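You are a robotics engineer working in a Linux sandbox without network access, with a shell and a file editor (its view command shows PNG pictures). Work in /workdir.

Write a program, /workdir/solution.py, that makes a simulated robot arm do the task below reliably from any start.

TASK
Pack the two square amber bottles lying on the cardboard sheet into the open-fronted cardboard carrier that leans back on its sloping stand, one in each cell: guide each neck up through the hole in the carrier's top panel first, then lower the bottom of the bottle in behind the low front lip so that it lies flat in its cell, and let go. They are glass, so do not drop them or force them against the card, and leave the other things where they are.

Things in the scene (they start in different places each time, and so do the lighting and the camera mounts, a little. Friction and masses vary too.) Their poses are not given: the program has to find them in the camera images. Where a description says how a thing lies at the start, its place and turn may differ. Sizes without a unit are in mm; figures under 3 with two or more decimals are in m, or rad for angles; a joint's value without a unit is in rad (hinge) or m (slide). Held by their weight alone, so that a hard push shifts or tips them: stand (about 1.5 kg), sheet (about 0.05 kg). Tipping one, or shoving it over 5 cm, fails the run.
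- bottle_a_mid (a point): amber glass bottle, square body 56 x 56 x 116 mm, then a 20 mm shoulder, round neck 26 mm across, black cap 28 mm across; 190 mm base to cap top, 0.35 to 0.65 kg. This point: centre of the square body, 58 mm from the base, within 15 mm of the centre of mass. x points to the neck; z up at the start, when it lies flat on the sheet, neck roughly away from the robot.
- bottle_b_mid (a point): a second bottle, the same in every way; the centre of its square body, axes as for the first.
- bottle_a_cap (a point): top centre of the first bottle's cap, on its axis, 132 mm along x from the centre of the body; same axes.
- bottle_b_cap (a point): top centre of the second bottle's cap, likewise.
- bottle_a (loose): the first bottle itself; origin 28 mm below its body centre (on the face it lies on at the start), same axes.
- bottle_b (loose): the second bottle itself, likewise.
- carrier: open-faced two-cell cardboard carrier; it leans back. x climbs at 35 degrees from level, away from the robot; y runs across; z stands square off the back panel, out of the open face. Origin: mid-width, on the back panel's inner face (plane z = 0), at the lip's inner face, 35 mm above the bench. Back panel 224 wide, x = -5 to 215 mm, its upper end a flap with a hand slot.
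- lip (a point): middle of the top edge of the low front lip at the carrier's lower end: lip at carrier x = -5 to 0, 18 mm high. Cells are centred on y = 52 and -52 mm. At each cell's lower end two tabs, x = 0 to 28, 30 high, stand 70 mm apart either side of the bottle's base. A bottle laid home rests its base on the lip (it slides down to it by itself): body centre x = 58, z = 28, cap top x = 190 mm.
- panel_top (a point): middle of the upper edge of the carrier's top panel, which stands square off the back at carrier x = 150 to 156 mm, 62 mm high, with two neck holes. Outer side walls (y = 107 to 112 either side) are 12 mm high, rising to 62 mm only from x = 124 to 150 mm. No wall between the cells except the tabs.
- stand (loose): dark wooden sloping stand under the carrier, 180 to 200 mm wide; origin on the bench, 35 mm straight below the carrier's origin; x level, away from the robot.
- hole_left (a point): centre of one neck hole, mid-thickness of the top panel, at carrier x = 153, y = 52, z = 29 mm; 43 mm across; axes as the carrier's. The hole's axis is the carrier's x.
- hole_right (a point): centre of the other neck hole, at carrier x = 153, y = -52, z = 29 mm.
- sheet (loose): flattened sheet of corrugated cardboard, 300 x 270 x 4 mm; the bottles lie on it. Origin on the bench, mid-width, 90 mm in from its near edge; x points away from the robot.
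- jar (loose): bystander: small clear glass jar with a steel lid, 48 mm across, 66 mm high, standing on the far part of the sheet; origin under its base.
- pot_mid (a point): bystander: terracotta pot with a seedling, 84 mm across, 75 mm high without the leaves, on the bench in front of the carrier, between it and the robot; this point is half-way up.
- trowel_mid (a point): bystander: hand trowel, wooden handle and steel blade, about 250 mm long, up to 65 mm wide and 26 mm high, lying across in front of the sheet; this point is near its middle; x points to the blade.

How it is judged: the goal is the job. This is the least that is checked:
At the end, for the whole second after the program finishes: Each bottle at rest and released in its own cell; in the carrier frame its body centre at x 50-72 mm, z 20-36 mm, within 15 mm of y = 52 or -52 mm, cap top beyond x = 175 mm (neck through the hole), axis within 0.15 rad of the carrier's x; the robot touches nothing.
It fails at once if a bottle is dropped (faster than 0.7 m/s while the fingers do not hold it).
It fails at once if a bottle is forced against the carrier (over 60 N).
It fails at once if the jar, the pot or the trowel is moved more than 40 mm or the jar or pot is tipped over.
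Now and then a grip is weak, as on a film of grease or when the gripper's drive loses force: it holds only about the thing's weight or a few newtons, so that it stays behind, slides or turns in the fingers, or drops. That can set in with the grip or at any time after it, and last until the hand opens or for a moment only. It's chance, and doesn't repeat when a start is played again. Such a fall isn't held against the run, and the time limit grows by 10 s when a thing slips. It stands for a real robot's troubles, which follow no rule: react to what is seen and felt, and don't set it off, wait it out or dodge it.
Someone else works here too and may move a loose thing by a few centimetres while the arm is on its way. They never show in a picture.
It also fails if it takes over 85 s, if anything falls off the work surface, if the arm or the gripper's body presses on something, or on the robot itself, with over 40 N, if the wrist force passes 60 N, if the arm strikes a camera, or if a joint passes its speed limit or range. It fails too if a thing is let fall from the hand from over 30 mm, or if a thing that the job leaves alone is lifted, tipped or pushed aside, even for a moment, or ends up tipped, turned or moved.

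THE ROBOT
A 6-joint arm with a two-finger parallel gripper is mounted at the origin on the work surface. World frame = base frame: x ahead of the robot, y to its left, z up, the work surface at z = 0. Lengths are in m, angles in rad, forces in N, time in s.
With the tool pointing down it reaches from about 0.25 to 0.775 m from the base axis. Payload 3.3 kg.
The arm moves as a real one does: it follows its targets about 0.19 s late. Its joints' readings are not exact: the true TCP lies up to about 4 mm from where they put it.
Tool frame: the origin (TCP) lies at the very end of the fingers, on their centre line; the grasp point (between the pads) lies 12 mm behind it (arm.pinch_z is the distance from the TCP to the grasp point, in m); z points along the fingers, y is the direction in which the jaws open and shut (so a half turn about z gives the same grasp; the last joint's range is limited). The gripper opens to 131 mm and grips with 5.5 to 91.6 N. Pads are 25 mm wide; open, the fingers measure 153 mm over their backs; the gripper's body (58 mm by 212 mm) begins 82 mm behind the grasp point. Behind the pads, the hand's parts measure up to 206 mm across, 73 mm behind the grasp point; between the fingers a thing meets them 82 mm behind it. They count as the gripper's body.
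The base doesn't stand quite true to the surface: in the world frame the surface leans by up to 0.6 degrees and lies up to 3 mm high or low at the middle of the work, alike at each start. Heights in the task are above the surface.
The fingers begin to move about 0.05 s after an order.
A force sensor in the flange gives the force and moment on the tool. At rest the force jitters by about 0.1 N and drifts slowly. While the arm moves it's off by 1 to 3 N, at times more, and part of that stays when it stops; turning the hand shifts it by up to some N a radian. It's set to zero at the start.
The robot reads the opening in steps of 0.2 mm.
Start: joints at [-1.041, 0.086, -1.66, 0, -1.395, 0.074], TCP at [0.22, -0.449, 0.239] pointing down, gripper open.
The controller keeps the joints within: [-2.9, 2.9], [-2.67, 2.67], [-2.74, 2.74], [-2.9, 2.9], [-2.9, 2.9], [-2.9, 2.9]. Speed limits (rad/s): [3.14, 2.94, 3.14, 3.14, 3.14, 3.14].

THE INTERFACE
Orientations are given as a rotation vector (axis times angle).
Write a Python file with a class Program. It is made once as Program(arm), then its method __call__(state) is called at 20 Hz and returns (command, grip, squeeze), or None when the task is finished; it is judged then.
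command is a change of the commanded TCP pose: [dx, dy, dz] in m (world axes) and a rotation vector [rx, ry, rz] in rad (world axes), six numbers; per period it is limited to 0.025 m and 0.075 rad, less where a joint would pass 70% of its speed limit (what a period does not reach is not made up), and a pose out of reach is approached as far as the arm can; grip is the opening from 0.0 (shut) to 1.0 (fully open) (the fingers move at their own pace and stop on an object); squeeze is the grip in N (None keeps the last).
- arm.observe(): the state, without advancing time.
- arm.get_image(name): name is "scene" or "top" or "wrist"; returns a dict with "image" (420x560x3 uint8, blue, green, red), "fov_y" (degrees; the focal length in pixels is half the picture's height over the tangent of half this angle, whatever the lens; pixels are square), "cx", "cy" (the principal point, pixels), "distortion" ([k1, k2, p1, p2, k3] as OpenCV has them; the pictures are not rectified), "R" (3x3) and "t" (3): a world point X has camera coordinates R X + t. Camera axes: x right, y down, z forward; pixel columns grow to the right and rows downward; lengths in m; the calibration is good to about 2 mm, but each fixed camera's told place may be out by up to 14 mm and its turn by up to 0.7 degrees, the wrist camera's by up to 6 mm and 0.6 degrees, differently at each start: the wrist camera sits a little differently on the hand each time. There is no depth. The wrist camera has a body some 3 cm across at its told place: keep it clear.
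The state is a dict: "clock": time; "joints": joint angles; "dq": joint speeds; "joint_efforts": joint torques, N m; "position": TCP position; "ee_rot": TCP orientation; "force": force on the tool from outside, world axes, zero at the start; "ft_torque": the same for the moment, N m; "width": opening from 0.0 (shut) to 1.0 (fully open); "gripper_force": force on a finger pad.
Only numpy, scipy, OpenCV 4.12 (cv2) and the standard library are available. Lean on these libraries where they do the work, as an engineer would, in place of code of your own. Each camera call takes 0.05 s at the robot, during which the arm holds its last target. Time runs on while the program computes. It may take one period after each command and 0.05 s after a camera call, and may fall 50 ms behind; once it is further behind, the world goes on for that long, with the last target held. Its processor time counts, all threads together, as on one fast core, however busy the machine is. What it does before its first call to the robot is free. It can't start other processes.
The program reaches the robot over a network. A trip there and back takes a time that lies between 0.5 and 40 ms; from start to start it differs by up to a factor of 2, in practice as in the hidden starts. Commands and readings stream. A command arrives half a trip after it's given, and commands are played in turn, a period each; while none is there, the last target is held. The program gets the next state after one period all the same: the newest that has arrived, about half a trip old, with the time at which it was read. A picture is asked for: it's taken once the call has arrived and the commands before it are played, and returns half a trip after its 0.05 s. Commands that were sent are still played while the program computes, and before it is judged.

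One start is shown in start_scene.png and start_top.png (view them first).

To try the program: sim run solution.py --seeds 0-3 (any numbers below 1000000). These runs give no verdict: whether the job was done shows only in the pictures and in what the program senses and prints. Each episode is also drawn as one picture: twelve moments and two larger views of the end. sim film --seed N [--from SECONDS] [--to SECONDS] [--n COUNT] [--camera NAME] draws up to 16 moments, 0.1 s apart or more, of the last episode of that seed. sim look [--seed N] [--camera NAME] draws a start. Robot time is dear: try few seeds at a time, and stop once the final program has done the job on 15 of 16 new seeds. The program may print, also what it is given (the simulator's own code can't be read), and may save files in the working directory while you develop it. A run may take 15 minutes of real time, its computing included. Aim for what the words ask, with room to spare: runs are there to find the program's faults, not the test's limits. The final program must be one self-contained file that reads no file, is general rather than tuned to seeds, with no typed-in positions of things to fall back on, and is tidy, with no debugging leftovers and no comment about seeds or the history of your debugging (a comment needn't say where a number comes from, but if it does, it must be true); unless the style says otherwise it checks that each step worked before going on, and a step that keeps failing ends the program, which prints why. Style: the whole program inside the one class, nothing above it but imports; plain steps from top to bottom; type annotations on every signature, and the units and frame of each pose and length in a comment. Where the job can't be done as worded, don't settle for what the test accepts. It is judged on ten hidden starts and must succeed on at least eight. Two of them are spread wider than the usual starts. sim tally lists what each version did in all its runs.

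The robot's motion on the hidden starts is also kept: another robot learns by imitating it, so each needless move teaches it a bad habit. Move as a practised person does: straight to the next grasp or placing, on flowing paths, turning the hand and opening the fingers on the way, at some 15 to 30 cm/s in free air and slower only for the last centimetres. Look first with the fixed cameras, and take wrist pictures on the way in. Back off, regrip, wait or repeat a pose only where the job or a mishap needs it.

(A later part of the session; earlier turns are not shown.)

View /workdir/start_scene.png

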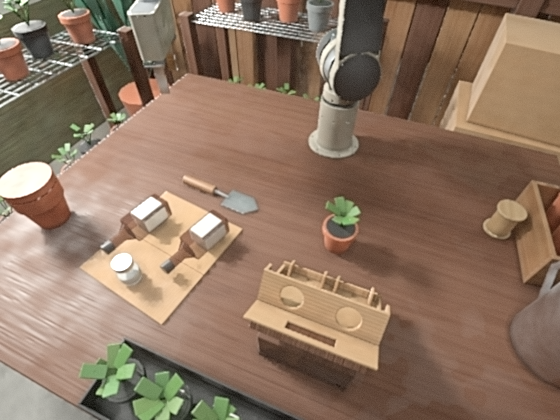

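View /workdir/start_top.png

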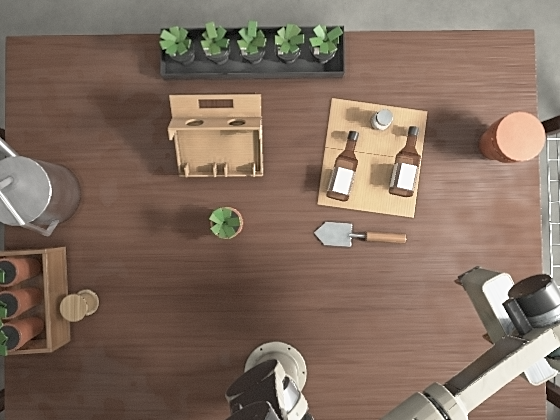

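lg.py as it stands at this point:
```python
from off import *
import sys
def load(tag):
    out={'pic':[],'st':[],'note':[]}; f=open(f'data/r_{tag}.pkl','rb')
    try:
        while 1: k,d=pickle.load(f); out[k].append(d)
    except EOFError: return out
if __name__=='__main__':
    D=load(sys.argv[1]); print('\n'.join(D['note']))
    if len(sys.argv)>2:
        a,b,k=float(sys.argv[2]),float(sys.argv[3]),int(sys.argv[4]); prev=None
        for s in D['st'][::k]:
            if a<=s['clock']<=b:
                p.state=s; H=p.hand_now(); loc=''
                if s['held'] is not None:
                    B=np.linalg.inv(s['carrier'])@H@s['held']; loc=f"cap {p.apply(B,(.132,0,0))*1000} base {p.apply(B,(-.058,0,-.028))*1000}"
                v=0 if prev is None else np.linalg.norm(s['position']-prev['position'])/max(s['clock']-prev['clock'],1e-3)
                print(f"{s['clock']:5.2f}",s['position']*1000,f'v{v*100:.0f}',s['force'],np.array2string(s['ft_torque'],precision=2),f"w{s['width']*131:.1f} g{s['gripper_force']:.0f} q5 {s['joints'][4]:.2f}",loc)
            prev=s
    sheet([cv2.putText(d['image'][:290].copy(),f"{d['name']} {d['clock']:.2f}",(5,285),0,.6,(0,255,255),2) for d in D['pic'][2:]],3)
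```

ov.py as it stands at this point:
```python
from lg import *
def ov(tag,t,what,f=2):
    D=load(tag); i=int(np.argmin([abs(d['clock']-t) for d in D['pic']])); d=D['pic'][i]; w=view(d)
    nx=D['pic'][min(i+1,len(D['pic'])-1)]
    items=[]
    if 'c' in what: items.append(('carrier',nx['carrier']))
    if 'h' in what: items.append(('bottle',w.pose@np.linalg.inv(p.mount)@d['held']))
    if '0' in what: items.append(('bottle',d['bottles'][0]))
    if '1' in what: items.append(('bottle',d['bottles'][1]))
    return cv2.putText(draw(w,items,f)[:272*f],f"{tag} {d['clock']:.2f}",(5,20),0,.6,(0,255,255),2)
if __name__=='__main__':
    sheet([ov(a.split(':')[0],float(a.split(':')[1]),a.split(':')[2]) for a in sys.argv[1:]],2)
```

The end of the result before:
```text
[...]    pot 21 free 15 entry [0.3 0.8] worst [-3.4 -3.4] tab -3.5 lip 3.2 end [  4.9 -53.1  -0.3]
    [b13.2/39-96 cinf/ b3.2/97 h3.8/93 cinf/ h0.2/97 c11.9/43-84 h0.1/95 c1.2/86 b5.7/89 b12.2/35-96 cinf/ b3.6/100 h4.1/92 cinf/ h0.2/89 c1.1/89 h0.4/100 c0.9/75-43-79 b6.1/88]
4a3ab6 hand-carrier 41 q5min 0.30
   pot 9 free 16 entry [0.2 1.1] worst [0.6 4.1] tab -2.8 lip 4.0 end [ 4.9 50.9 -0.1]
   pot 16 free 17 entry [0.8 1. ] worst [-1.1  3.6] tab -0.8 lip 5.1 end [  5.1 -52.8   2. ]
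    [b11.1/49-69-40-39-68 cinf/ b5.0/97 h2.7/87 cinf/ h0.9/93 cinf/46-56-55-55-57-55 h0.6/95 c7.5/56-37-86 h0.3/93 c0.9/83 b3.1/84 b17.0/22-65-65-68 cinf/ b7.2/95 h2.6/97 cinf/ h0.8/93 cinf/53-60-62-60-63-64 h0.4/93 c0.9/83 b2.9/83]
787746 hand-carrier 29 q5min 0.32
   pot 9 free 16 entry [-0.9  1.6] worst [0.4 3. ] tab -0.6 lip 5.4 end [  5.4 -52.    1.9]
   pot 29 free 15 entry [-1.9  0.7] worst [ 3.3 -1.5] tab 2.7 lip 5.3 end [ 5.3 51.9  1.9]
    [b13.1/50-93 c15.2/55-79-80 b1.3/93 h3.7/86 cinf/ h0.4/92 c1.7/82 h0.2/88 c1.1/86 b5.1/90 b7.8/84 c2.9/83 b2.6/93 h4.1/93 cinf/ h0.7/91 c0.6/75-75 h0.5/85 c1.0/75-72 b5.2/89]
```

```bash
cd /workdir; python3 lg.py b35f44 8.2 13.5 1 | cut -c1-170; python3 lg.py 4a3ab6 | head -7; python3 ov.py b35f44:7.3:hc b35f44:10.2:hc 4a3ab6:2:01 4a3ab6:5.5:c 4a3ab6:13:1 8b164f:18:c
```

View /tmp/m.png

```text
 2.33 bottle d=11.2 [27, 92] [536.7, -123.3, 31.3, -20.3, 0.4, 0.1]
 2.33 carrier d=inf [] [520.0, 246.6, 34.8, -9.5, -34.7, 0.1]
 3.24 bottle d=1.6 [93] [536.4, -124.7, 31.8, -20.2, 0.5, 0.0]
 5.76 held d=1.9 [91] [-10.8, -0.8, 11.0, -0.2, -0.1, -0.0]
 5.76 carrier d=13.7 [42, 75, 71] [511.1, 257.0, 35.7, -9.8, -34.6, 0.4]
 6.67 held d=0.4 [94] [-10.7, -0.8, 11.4, -0.3, 0.1, -0.0]
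 6.67 carrier d=4.5 [58, 76, 75] [508.9, 253.2, 36.5, -9.0, -34.1, -0.3]
 7.39 held d=0.6 [95] [-10.7, -0.9, 12.0, -0.2, 0.5, -0.0]
 7.39 carrier d=1.4 [77, 77] [508.1, 253.2, 37.7, -8.9, -33.9, -0.5]
 9.91 held d=4.2 [71] [-12.3, -1.2, 9.3, -0.3, 1.0, -0.0]
 9.91 carrier d=2.4 [73, 75] [510.0, 254.6, 37.0, -9.5, -34.1, -0.1]
12.87 held d=4.2 [80] [-13.3, -1.0, 7.3, -0.2, 1.9, -0.0]
12.87 carrier d=0.9 [81] [509.9, 254.4, 37.9, -9.5, -33.9, -0.4]
16.98 bottle d=4.3 [89] [551.6, 299.1, 89.2, -9.9, -34.3, 0.6]
19.25 bottle d=8.5 [93] [513.7, -299.1, 30.4, -7.8, 0.4, -0.1]
19.25 carrier d=inf [] [509.9, 254.4, 37.9, -9.5, -33.9, -0.4]
20.17 bottle d=3.8 [94] [516.2, -297.5, 32.7, -7.8, 0.5, -0.1]
23.23 held d=2.0 [95] [-10.9, -1.1, 10.8, 0.1, 0.0, 0.0]
23.23 carrier d=inf [] [509.9, 254.4, 37.9, -9.5, -33.9, -0.4]
23.74 held d=0.2 [96] [-10.9, -0.9, 10.8, -0.0, 0.1, -0.0]
23.74 carrier d=1.8 [79, 79] [510.6, 254.2, 36.3, -9.2, -33.9, -0.5]
24.51 held d=1.0 [91] [-10.8, -1.1, 11.8, -0.0, 0.4, 0.0]
24.51 carrier d=0.8 [75, 51, 75] [510.4, 254.1, 36.9, -9.4, -33.9, -0.6]
28.62 bottle d=4.9 [93] [535.6, 197.2, 88.4, -9.5, -34.9, 0.2]
 8.21 [500.1 308.5 113.3] v5 [-4.8  5.4 -6.8] [0.04 0.51 0.17] w55.6 g60 q5 -1.02 cap [143.5  51.8  32.6] base [-40.8  51.7  86.6]
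 8.26 [503.4 308.6 114. ] v7 [-4.   5.3 -5. ] [0.11 0.48 0.16] w55.6 g60 q5 -1.02 cap [146.9  52.3  32.4] base [-37.9  52.5  84.8]
 8.31 [506.8 308.6 114.5] v7 [-4.2  6.3 -4.7] [0.12 0.39 0.21] w55.6 g60 q5 -1.01 cap [150.4  52.6  32.1] base [-34.9  53.1  82.6]
 8.36 [509.5 307.7 113.9] v6 [-3.9  5.2 -4.9] [0.1  0.4  0.21] w55.6 g60 q5 -1.00 cap [152.8  52.   31.2] base [-33.   52.8  79.9]
 8.41 [511.3 306.4 112.5] v5 [-3.8  3.8 -5.1] [0.04 0.45 0.18] w55.6 g60 q5 -0.99 cap [153.9  51.   29.9] base [-32.2  51.8  77.1]
 8.46 [512.5 305.3 110.8] v5 [-4.2  4.4 -5.1] [0.03 0.55 0.15] w55.6 g60 q5 -0.98 cap [154.4  50.2  28.7] base [-32.1  50.9  74.4]
 8.51 [513.8 304.7 109.3] v4 [-2.6  4.7 -5.9] [0.06 0.59 0.13] w55.6 g60 q5 -0.97 cap [155.   49.8  27.6] base [-31.9  50.5  71.7]
 8.56 [515.2 304.4 107.9] v4 [-4.3  4.4 -5.6] [0.09 0.61 0.17] w55.6 g60 q5 -0.96 cap [155.7  49.9  26.7] base [-31.6  50.4  69.2]
 8.61 [516.9 304.3 106.8] v4 [-3.8  4.6 -5.5] [0.12 0.6  0.17] w55.6 g60 q5 -0.95 cap [156.8  50.1  26. ] base [-30.9  50.4  66.7]
 8.66 [518.7 304.2 105.9] v4 [-4.   5.2 -5.2] [0.12 0.65 0.19] w55.6 g60 q5 -0.94 cap [158.1  50.4  25.4] base [-30.   50.6  64.3]
 8.71 [520.6 304.  105.4] v4 [-4.8  4.8 -5.7] [0.12 0.68 0.2 ] w55.6 g60 q5 -0.93 cap [159.6  50.7  25. ] base [-28.8  50.7  62. ]
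 8.76 [522.8 303.9 105.1] v4 [-4.4  4.4 -5.3] [0.12 0.72 0.17] w55.6 g60 q5 -0.92 cap [161.6  50.9  24.8] base [-27.2  50.9  59.8]
 8.81 [525.5 303.7 105.1] v5 [-5.7  4.1 -6.2] [0.12 0.75 0.19] w55.6 g60 q5 -0.91 cap [164.1  51.1  24.7] base [-25.1  51.1  57.6]
 8.86 [528.6 303.3 105.5] v6 [-6.2  5.4 -7. ] [0.11 0.81 0.18] w55.6 g60 q5 -0.91 cap [167.2  51.3  24.4] base [-22.3  51.3  55.4]
 8.91 [532.3 303.2 106.3] v8 [-4.5  3.6 -5.1] [0.1  0.81 0.16] w55.6 g60 q5 -0.90 cap [171.1  51.8  24.5] base [-18.8  51.7  53.2]
 8.96 [536.4 303.4 107.8] v9 [-3.7  3.3 -6.5] [0.07 0.83 0.16] w55.6 g60 q5 -0.89 cap [175.5  52.7  25. ] base [-14.7  52.5  51.3]
 9.01 [540.9 303.8 109.5] v10 [-2.9  4.4 -5.5] [0.17 0.81 0.18] w55.6 g60 q5 -0.88 cap [180.3  53.9  25.6] base [-10.2  53.7  49.5]
 9.06 [545.4 303.9 110.6] v9 [-4.5  4.6 -5.9] [0.17 0.89 0.21] w55.6 g60 q5 -0.87 cap [184.8  54.7  25.4] base [-6.  54.4 47. ]
 9.11 [549.7 303.3 111. ] v9 [-3.4  4.2 -3.8] [0.06 0.74 0.14] w55.6 g60 q5 -0.86 cap [189.   54.9  24.6] base [-2.1 54.6 44.1]
 9.16 [553.8 302.5 110.9] v8 [-3.6  5.1 -4.9] [0.1  0.72 0.2 ] w55.8 g52 q5 -0.85 cap [192.5  54.6  23.6] base [ 1.2 54.4 41. ]
 9.21 [556.9 301.4 110.2] v7 [-5.5  6.2 -6.1] [0.39 1.47 0.16] w55.6 g60 q5 -0.84 cap [195.   54.   22.5] base [ 3.6 53.9 37.9]
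 9.26 [559.1 300.2 109.3] v5 [-2.5  5.  -6. ] [0.18 0.96 0.17] w55.6 g60 q5 -0.84 cap [196.6  53.1  21.4] base [ 5.  53.1 35.1]
 9.31 [561.1 298.7 108.3] v5 [-3.2  4.3 -3.5] [0.19 0.89 0.18] w55.6 g60 q5 -0.83 cap [198.   51.8  20.6] base [ 6.3 52.  32.4]
 9.36 [562.7 297.  107.1] v5 [-4.6  4.7 -4.1] [0.14 0.89 0.18] w55.6 g60 q5 -0.82 cap [199.   50.3  19.7] base [ 7.2 50.7 29.7]
 9.41 [563.8 295.9 105.8] v4 [-6.3  5.3 -2.7] [0.23 0.87 0.28] w55.6 g60 q5 -0.81 cap [199.4  49.3  19. ] base [ 7.5 49.8 27.2]
 9.46 [564.5 295.5 104.4] v3 [-7.7  5.5 -0.7] [0.28 0.88 0.32] w55.6 g60 q5 -0.80 cap [199.4  49.1  18.5] base [ 7.4 49.5 25. ]
 9.51 [565.  295.3 103.2] v3 [-9.   5.6 -0.3] [0.22 0.78 0.27] w55.6 g60 q5 -0.79 cap [199.2  49.   18.4] base [ 7.2 49.4 23. ]
 9.56 [565.5 295.2 102.3] v2 [-8.3  6.2 -0.9] [0.25 0.96 0.25] w55.6 g60 q5 -0.78 cap [199.2  49.   18.6] base [ 7.2 49.3 21.3]
 9.61 [565.9 295.1 101.5] v2 [-7.6  5.9 -2.1] [0.3  0.99 0.27] w55.6 g60 q5 -0.77 cap [199.2  49.   18.9] base [ 7.2 49.2 19.8]
 9.66 [566.3 294.9 100.9] v2 [-7.2  6.1 -2.9] [0.31 1.02 0.3 ] w55.6 g60 q5 -0.76 cap [199.3  48.9  19.3] base [ 7.2 49.2 18.3]
 9.71 [566.8 294.9 100.2] v2 [-8.3  6.  -1.4] [0.38 1.24 0.32] w55.6 g60 q5 -0.76 cap [199.3  48.9  19.7] base [ 7.3 49.2 16.8]
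 9.76 [567.1 294.8  99.7] v1 [-9.   5.8  1. ] [0.31 1.26 0.24] w55.6 g60 q5 -0.75 cap [199.3  48.9  20.2] base [ 7.3 49.2 15.4]
 9.81 [567.4 294.7  99.2] v1 [-9.   5.   0.7] [0.26 1.26 0.15] w55.6 g60 q5 -0.74 cap [199.4  48.9  20.8] base [ 7.4 49.2 14.2]
 9.86 [567.8 294.7  98.7] v1 [-9.2  4.7  2.1] [0.21 1.21 0.11] w55.6 g60 q5 -0.73 cap [199.4  48.9  21.3] base [ 7.5 49.2 12.9]
 9.91 [568.1 294.7  98.2] v1 [-10.4   4.7   3.4] [0.12 1.09 0.05] w55.6 g60 q5 -0.73 cap [199.4  49.   21.8] base [ 7.6 49.2 11.7]
10.02 [568.7 294.6  97.1] v1 [-10.    4.    5.3] [-0.07  0.79 -0.11] w55.6 g60 q5 -0.71 cap [196.   48.7  19.6] base [ 4.3 47.3  8.5]
10.07 [568.7 294.4  96.8] v1 [-11.1   6.5   7.8] [0.23 0.49 0.21] w55.6 g60 q5 -0.71 cap [195.9  49.   19.7] base [ 4.2 46.9  7.9]
10.12 [568.4 294.6  96.6] v1 [-10.    2.7   9. ] [-0.55  0.13 -0.34] w55.6 g60 q5 -0.71 cap [195.6  49.5  19.6] base [ 3.9 46.8  8. ]
10.17 [567.9 295.4  96.5] v2 [-7.9  4.   6.5] [-0.26  0.25 -0.15] w55.6 g60 q5 -0.71 cap [194.9  50.2  19.3] base [ 3.2 47.5  8.7]
10.22 [567.5 295.8  96.8] v1 [-4.9  4.5  2.4] [0.03 0.59 0.03] w55.6 g60 q5 -0.72 cap [194.7  50.4  19.1] base [ 2.9 47.9  9.5]
10.27 [567.2 295.7  97.2] v1 [-3.5  5.3 -3. ] [0.29 1.02 0.22] w55.6 g60 q5 -0.72 cap [194.7  50.2  18.9] base [ 2.8 47.9 10.4]
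10.32 [566.6 295.3  97.5] v2 [-3.5  3.8 -6.1] [0.18 1.23 0.14] w55.6 g60 q5 -0.72 cap [194.4  49.5  18.7] base [ 2.5 47.4 11.4]
10.37 [566.1 294.9  98. ] v2 [-4.3  4.3 -5.6] [0.18 1.23 0.12] w55.6 g60 q5 -0.73 cap [194.3  48.8  18.5] base [ 2.4 47.  12.6]
10.42 [565.9 294.9  99. ] v2 [-3.7  5.3 -6. ] [0.15 1.19 0.14] w55.6 g60 q5 -0.74 cap [194.6  48.6  18.6] base [ 2.7 47.  14. ]
10.47 [565.8 295.2 100.2] v2 [-2.6  5.2 -5.3] [0.17 1.16 0.13] w55.6 g60 q5 -0.74 cap [195.1  48.8  18.7] base [ 3.1 47.4 15.6]
10.52 [565.6 295.7 101.3] v2 [-3.2  4.8 -4.9] [0.21 1.11 0.15] w55.6 g60 q5 -0.75 cap [195.5  49.1  18.8] base [ 3.4 47.9 17.3]
10.57 [565.2 296.  102.3] v2 [-3.4  4.1 -5.2] [0.18 1.1  0.18] w55.6 g60 q5 -0.76 cap [195.6  49.4  18.8] base [ 3.5 48.3 19.1]
10.62 [564.7 296.4 103.2] v2 [-3.5  4.5 -6. ] [0.16 1.09 0.16] w55.6 g60 q5 -0.77 cap [195.5  49.5  18.8] base [ 3.5 48.5 20.9]
10.67 [564.  296.7 104.1] v2 [-4.1  4.7 -4.8] [0.18 1.08 0.15] w55.6 g60 q5 -0.78 cap [195.4  49.7  18.7] base [ 3.4 48.8 22.7]
10.72 [563.4 297.  105. ] v2 [-4.6  4.8 -5. ] [0.18 1.04 0.17] w55.6 g60 q5 -0.79 cap [195.2  49.9  18.7] base [ 3.3 49.  24.6]
10.77 [562.8 297.4 106. ] v2 [-4.5  4.5 -6. ] [0.17 1.03 0.15] w55.6 g60 q5 -0.79 cap [195.1  50.   18.6] base [ 3.2 49.3 26.5]
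10.82 [562.2 297.7 107. ] v2 [-3.4  5.  -6.8] [0.13 1.02 0.14] w55.6 g60 q5 -0.80 cap [195.   50.3  18.6] base [ 3.2 49.6 28.4]
10.87 [561.6 298.1 107.9] v2 [-3.   3.4 -5.6] [0.15 0.98 0.12] w55.6 g60 q5 -0.81 cap [194.8  50.5  18.6] base [ 3.1 49.9 30.3]
10.92 [560.9 298.5 108.9] v2 [-3.9  4.4 -5.9] [0.15 0.95 0.14] w55.6 g60 q5 -0.82 cap [194.6  50.7  18.6] base [ 3.  50.3 32.2]
10.97 [560.2 299.  109.8] v2 [-2.6  4.4 -6.5] [0.12 0.91 0.13] w55.6 g60 q5 -0.83 cap [194.2  50.9  18.7] base [ 2.8 50.6 34.1]
11.02 [559.2 299.4 110.5] v3 [-3.3  4.8 -5.3] [0.14 0.88 0.15] w55.6 g60 q5 -0.84 cap [193.6  51.1  18.8] base [ 2.3 50.9 35.9]
11.07 [557.9 299.8 111.1] v3 [-3.4  3.9 -5.6] [0.13 0.87 0.13] w55.6 g60 q5 -0.85 cap [192.7  51.3  19. ] base [ 1.5 51.2 37.7]
11.12 [556.4 300.3 111.4] v3 [-3.7  3.8 -5.2] [0.12 0.8  0.17] w55.6 g60 q5 -0.86 cap [191.4  51.5  19.2] base [ 0.4 51.4 39.4]
11.17 [554.5 300.7 111.1] v4 [-2.9  4.2 -4.4] [0.17 0.81 0.18] w55.6 g60 q5 -0.86 cap [189.4  51.5  19.3] base [-1.4 51.5 40.8]
11.22 [552.3 300.5 110.2] v5 [-3.2  5.1 -5. ] [0.14 0.87 0.15] w55.6 g60 q5 -0.87 cap [187.   50.9  18.9] base [-3.7 51.  41.7]
11.27 [550.3 300.2 109.2] v5 [-4.2  5.4 -4.2] [0.17 0.85 0.16] w55.6 g60 q5 -0.87 cap [184.7  50.2  18.6] base [-5.8 50.4 42.4]
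11.32 [548.5 300.3 108.8] v4 [-4.1  4.2 -5.4] [0.07 0.84 0.13] w55.6 g60 q5 -0.87 cap [182.9  49.8  18.6] base [-7.6 50.3 43.4]
11.37 [546.6 301.1 109.1] v4 [-3.   4.9 -5.3] [0.12 0.75 0.13] w55.6 g60 q5 -0.88 cap [181.3  50.2  19.6] base [-9.  50.8 45. ]
11.42 [544.3 302.1 109.4] v5 [-3.2  6.  -5.4] [0.15 0.75 0.18] w55.6 g60 q5 -0.88 cap [179.4  50.8  20.8] base [-10.9  51.4  46.9]
11.47 [541.3 302.9 109.4] v6 [-1.8  5.2 -5.7] [0.13 0.78 0.14] w55.6 g60 q5 -0.88 cap [176.8  51.1  22. ] base [-13.4  51.6  49. ]
11.52 [538.  303.4 109.3] v7 [-3.2  4.1 -3.9] [0.15 0.8  0.15] w55.6 g60 q5 -0.89 cap [173.8  51.2  23.1] base [-16.2  51.6  51.1]
11.57 [534.8 303.9 109.1] v7 [-3.1  3.4 -5.3] [0.12 0.8  0.14] w55.6 g60 q5 -0.89 cap [170.8  51.2  24. ] base [-19.   51.5  53.3]
11.62 [531.8 304.4 109. ] v6 [-3.5  4.1 -5. ] [0.15 0.69 0.16] w55.6 g60 q5 -0.90 cap [168.   51.2  24.8] base [-21.6  51.4  55.4]
11.67 [528.4 304.3 108.4] v7 [-2.1  4.7 -4.9] [0.15 0.69 0.16] w55.6 g60 q5 -0.90 cap [164.8  50.7  25.2] base [-24.6  50.7  57.5]
11.72 [524.9 303.9 107.7] v7 [-4.1  4.3 -5.8] [0.05 0.79 0.12] w55.6 g60 q5 -0.91 cap [161.2  49.9  25.3] base [-27.8  49.6  59.5]
11.77 [521.8 304.2 107.6] v6 [-3.3  3.  -5.5] [0.03 0.81 0.11] w55.6 g60 q5 -0.92 cap [158.3  49.7  25.9] base [-30.3  49.4  62. ]
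11.82 [519.5 305.4 108.5] v5 [-2.9  4.4 -5.2] [0.09 0.7  0.13] w55.6 g60 q5 -0.93 cap [156.5  50.5  26.9] base [-31.8  50.   64.7]
11.87 [517.6 306.9 109.8] v6 [-2.7  4.6 -4.8] [0.09 0.64 0.14] w55.6 g60 q5 -0.94 cap [155.2  51.8  28.2] base [-32.8  51.2  67.6]
11.92 [515.7 308.3 111.2] v6 [-3.9  5.  -5.4] [0.14 0.62 0.18] w55.6 g60 q5 -0.95 cap [153.9  53.   29.5] base [-33.7  52.2  70.6]
11.97 [513.7 309.3 112.4] v5 [-3.6  4.5 -4.7] [0.12 0.6  0.17] w55.6 g60 q5 -0.96 cap [152.5  53.6  30.6] base [-34.7  52.9  73.4]
12.02 [511.7 309.7 113.4] v4 [-3.9  5.2 -5.3] [0.11 0.57 0.15] w55.6 g60 q5 -0.97 cap [151.1  53.6  31.5] base [-35.7  53.   76. ]
12.07 [509.8 309.8 114.3] v4 [-3.2  5.4 -5.9] [0.07 0.56 0.15] w55.6 g60 q5 -0.98 cap [149.6  53.4  32.2] base [-36.8  52.8  78.6]
12.12 [507.8 309.9 115.2] v4 [-4.3  5.  -6.4] [0.06 0.53 0.16] w55.6 g60 q5 -0.99 cap [148.2  53.   33. ] base [-37.7  52.6  81.1]
12.17 [506.  310.  116.1] v4 [-4.6  5.1 -6.3] [0.04 0.53 0.17] w55.6 g60 q5 -1.00 cap [146.8  52.7  33.7] base [-38.7  52.4  83.6]
12.22 [504.3 310.1 117.1] v4 [-4.2  4.  -5.2] [0.05 0.51 0.14] w55.6 g60 q5 -1.01 cap [145.6  52.5  34.5] base [-39.5  52.4  86. ]
12.27 [502.8 310.3 117.9] v4 [-4.1  4.8 -5.1] [0.02 0.49 0.17] w55.6 g60 q5 -1.01 cap [144.5  52.4  35.2] base [-40.1  52.3  88.1]
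12.32 [501.5 310.5 118.7] v3 [-3.8  4.3 -5. ] [0.04 0.47 0.14] w55.6 g60 q5 -1.02 cap [143.6  52.3  35.8] base [-40.7  52.4  89.9]
12.37 [500.5 310.7 119.3] v2 [-4.1  4.9 -5.6] [0.03 0.47 0.17] w55.6 g60 q5 -1.03 cap [142.9  52.2  36.3] base [-41.1  52.4  91.3]
12.42 [499.8 310.7 119.7] v2 [-2.8  4.2 -5. ] [0.05 0.45 0.15] w55.6 g60 q5 -1.03 cap [142.3  52.2  36.7] base [-41.5  52.3  92.3]
12.47 [499.2 310.8 119.9] v1 [-3.1  4.4 -5.5] [0.02 0.46 0.13] w55.6 g60 q5 -1.03 cap [141.9  52.1  36.9] base [-41.7  52.2  93. ]
12.52 [498.9 310.8 120.1] v1 [-2.9  4.7 -5.4] [0.03 0.45 0.13] w55.6 g60 q5 -1.03 cap [141.6  52.   37. ] base [-42.   52.2  93.4]
12.57 [498.6 310.8 120.1] v1 [-2.9  4.7 -6. ] [0.02 0.45 0.13] w55.6 g60 q5 -1.03 cap [141.4  52.   37.1] base [-42.1  52.1  93.7]
12.62 [498.4 310.7 120.1] v0 [-2.7  4.9 -6.3] [0.02 0.42 0.12] w55.6 g60 q5 -1.03 cap [141.2  52.   37.1] base [-42.3  52.1  93.9]
12.67 [498.3 310.8 120.1] v0 [-2.9  4.6 -6. ] [0.01 0.42 0.14] w55.6 g60 q5 -1.04 cap [141.1  52.   37.1] base [-42.4  52.1  94. ]
12.72 [498.2 310.8 119.9] v0 [-2.6  4.7 -5.7] [0.03 0.43 0.13] w55.6 g60 q5 -1.04 cap [140.9  52.   37. ] base [-42.5  52.   93.9]
12.77 [498.1 310.7 119.7] v1 [-3.1  4.7 -5.6] [0.02 0.41 0.14] w55.6 g60 q5 -1.04 cap [140.7  51.9  36.7] base [-42.7  52.   93.8]
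12.82 [498.  310.7 119.4] v1 [-3.4  5.  -6.1] [0.02 0.42 0.14] w55.6 g60 q5 -1.04 cap [140.4  51.9  36.5] base [-43.   51.9  93.6]
12.87 [497.9 310.7 119.1] v1 [-3.2  4.8 -6.3] [0.03 0.42 0.15] w55.6 g60 q5 -1.04 cap [140.2  51.9  36.3] base [-43.1  51.9  93.5]
12.98 [497.9 310.6 119. ] v0 [-3.5  5.  -6. ] [0.03 0.41 0.16] w55.6 g60 q5 -1.04 cap [136.8  52.1  33. ] base [-45.9  51.9  92.2]
13.03 [497.9 310.6 119. ] v0 [-3.7  5.1 -6. ] [0.03 0.42 0.15] w55.6 g60 q5 -1.04 cap [136.8  52.1  33. ] base [-45.9  51.9  92.2]
13.08 [497.9 310.6 119. ] v0 [-3.6  5.3 -6.1] [0.02 0.42 0.16] w55.6 g60 q5 -1.04 cap [136.8  52.1  33. ] base [-45.9  51.9  92.2]
13.13 [497.9 310.6 118.9] v0 [-3.3  5.6 -5.1] [0.09 0.33 0.16] w55.6 g60 q5 -1.04 cap [136.8  51.8  33. ] base [-45.9  52.   92.2]
13.18 [497.2 310.3 118.3] v2 [-2.7  5.2 -4.5] [0.06 0.28 0.16] w55.6 g60 q5 -1.04 cap [135.8  51.2  32.7] base [-46.8  51.7  92.1]
13.23 [495.3 309.8 116.9] v5 [-2.9  3.9 -5.2] [0.06 0.36 0.13] w55.6 g60 q5 -1.04 cap [133.5  50.4  32.3] base [-49.  51.  92.]
13.28 [493.2 309.5 115.6] v5 [-3.8  2.7 -5.5] [-0.02  0.51  0.11] w55.6 g60 q5 -1.04 cap [131.   49.7  32.2] base [-51.4  50.3  92.3]
13.33 [491.9 309.7 115. ] v3 [-5.1  4.4 -5.6] [0.05 0.57 0.15] w55.6 g60 q5 -1.03 cap [129.6  49.7  32.4] base [-52.8  50.2  92.5]
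13.38 [491.9 310.  115.3] v1 [-5.7  4.3 -5.9] [0.09 0.53 0.17] w55.6 g60 q5 -1.03 cap [129.8  50.1  32.8] base [-52.7  50.5  92.6]
13.43 [492.9 309.9 115.7] v2 [-4.2  4.  -6.1] [0.04 0.38 0.17] w55.6 g60 q5 -1.03 cap [131.   50.2  33. ] base [-51.7  50.4  92.2]
13.48 [493.8 309.5 116. ] v2 [-4.3  3.8 -6.3] [0.02 0.42 0.16] w55.6 g60 q5 -1.03 cap [132.1  50.2  33. ] base [-50.7  50.1  91.7]
 2.06 bottle d=11.1 [49, 69, 40, 39, 68] [499.5, -80.3, 29.1, 6.7, 0.2, 0.3]
 2.06 carrier d=inf [] [550.6, 174.6, 34.3, 4.3, -34.7, 0.1]
 3.02 bottle d=5.0 [97] [498.2, -83.5, 27.8, 6.2, 0.5, 0.3]
 5.03 held d=2.7 [87] [-10.9, 0.7, 12.1, -0.2, -0.1, -0.0]
 5.03 carrier d=inf [] [550.6, 174.6, 34.3, 4.3, -34.7, 0.1]
 5.95 held d=0.9 [93] [-10.8, 0.9, 13.0, -0.3, 0.1, -0.0]
 5.95 carrier d=inf [46, 56, 55, 55, 57, 55] [550.6, 174.6, 34.3, 4.3, -34.7, 0.1]
```

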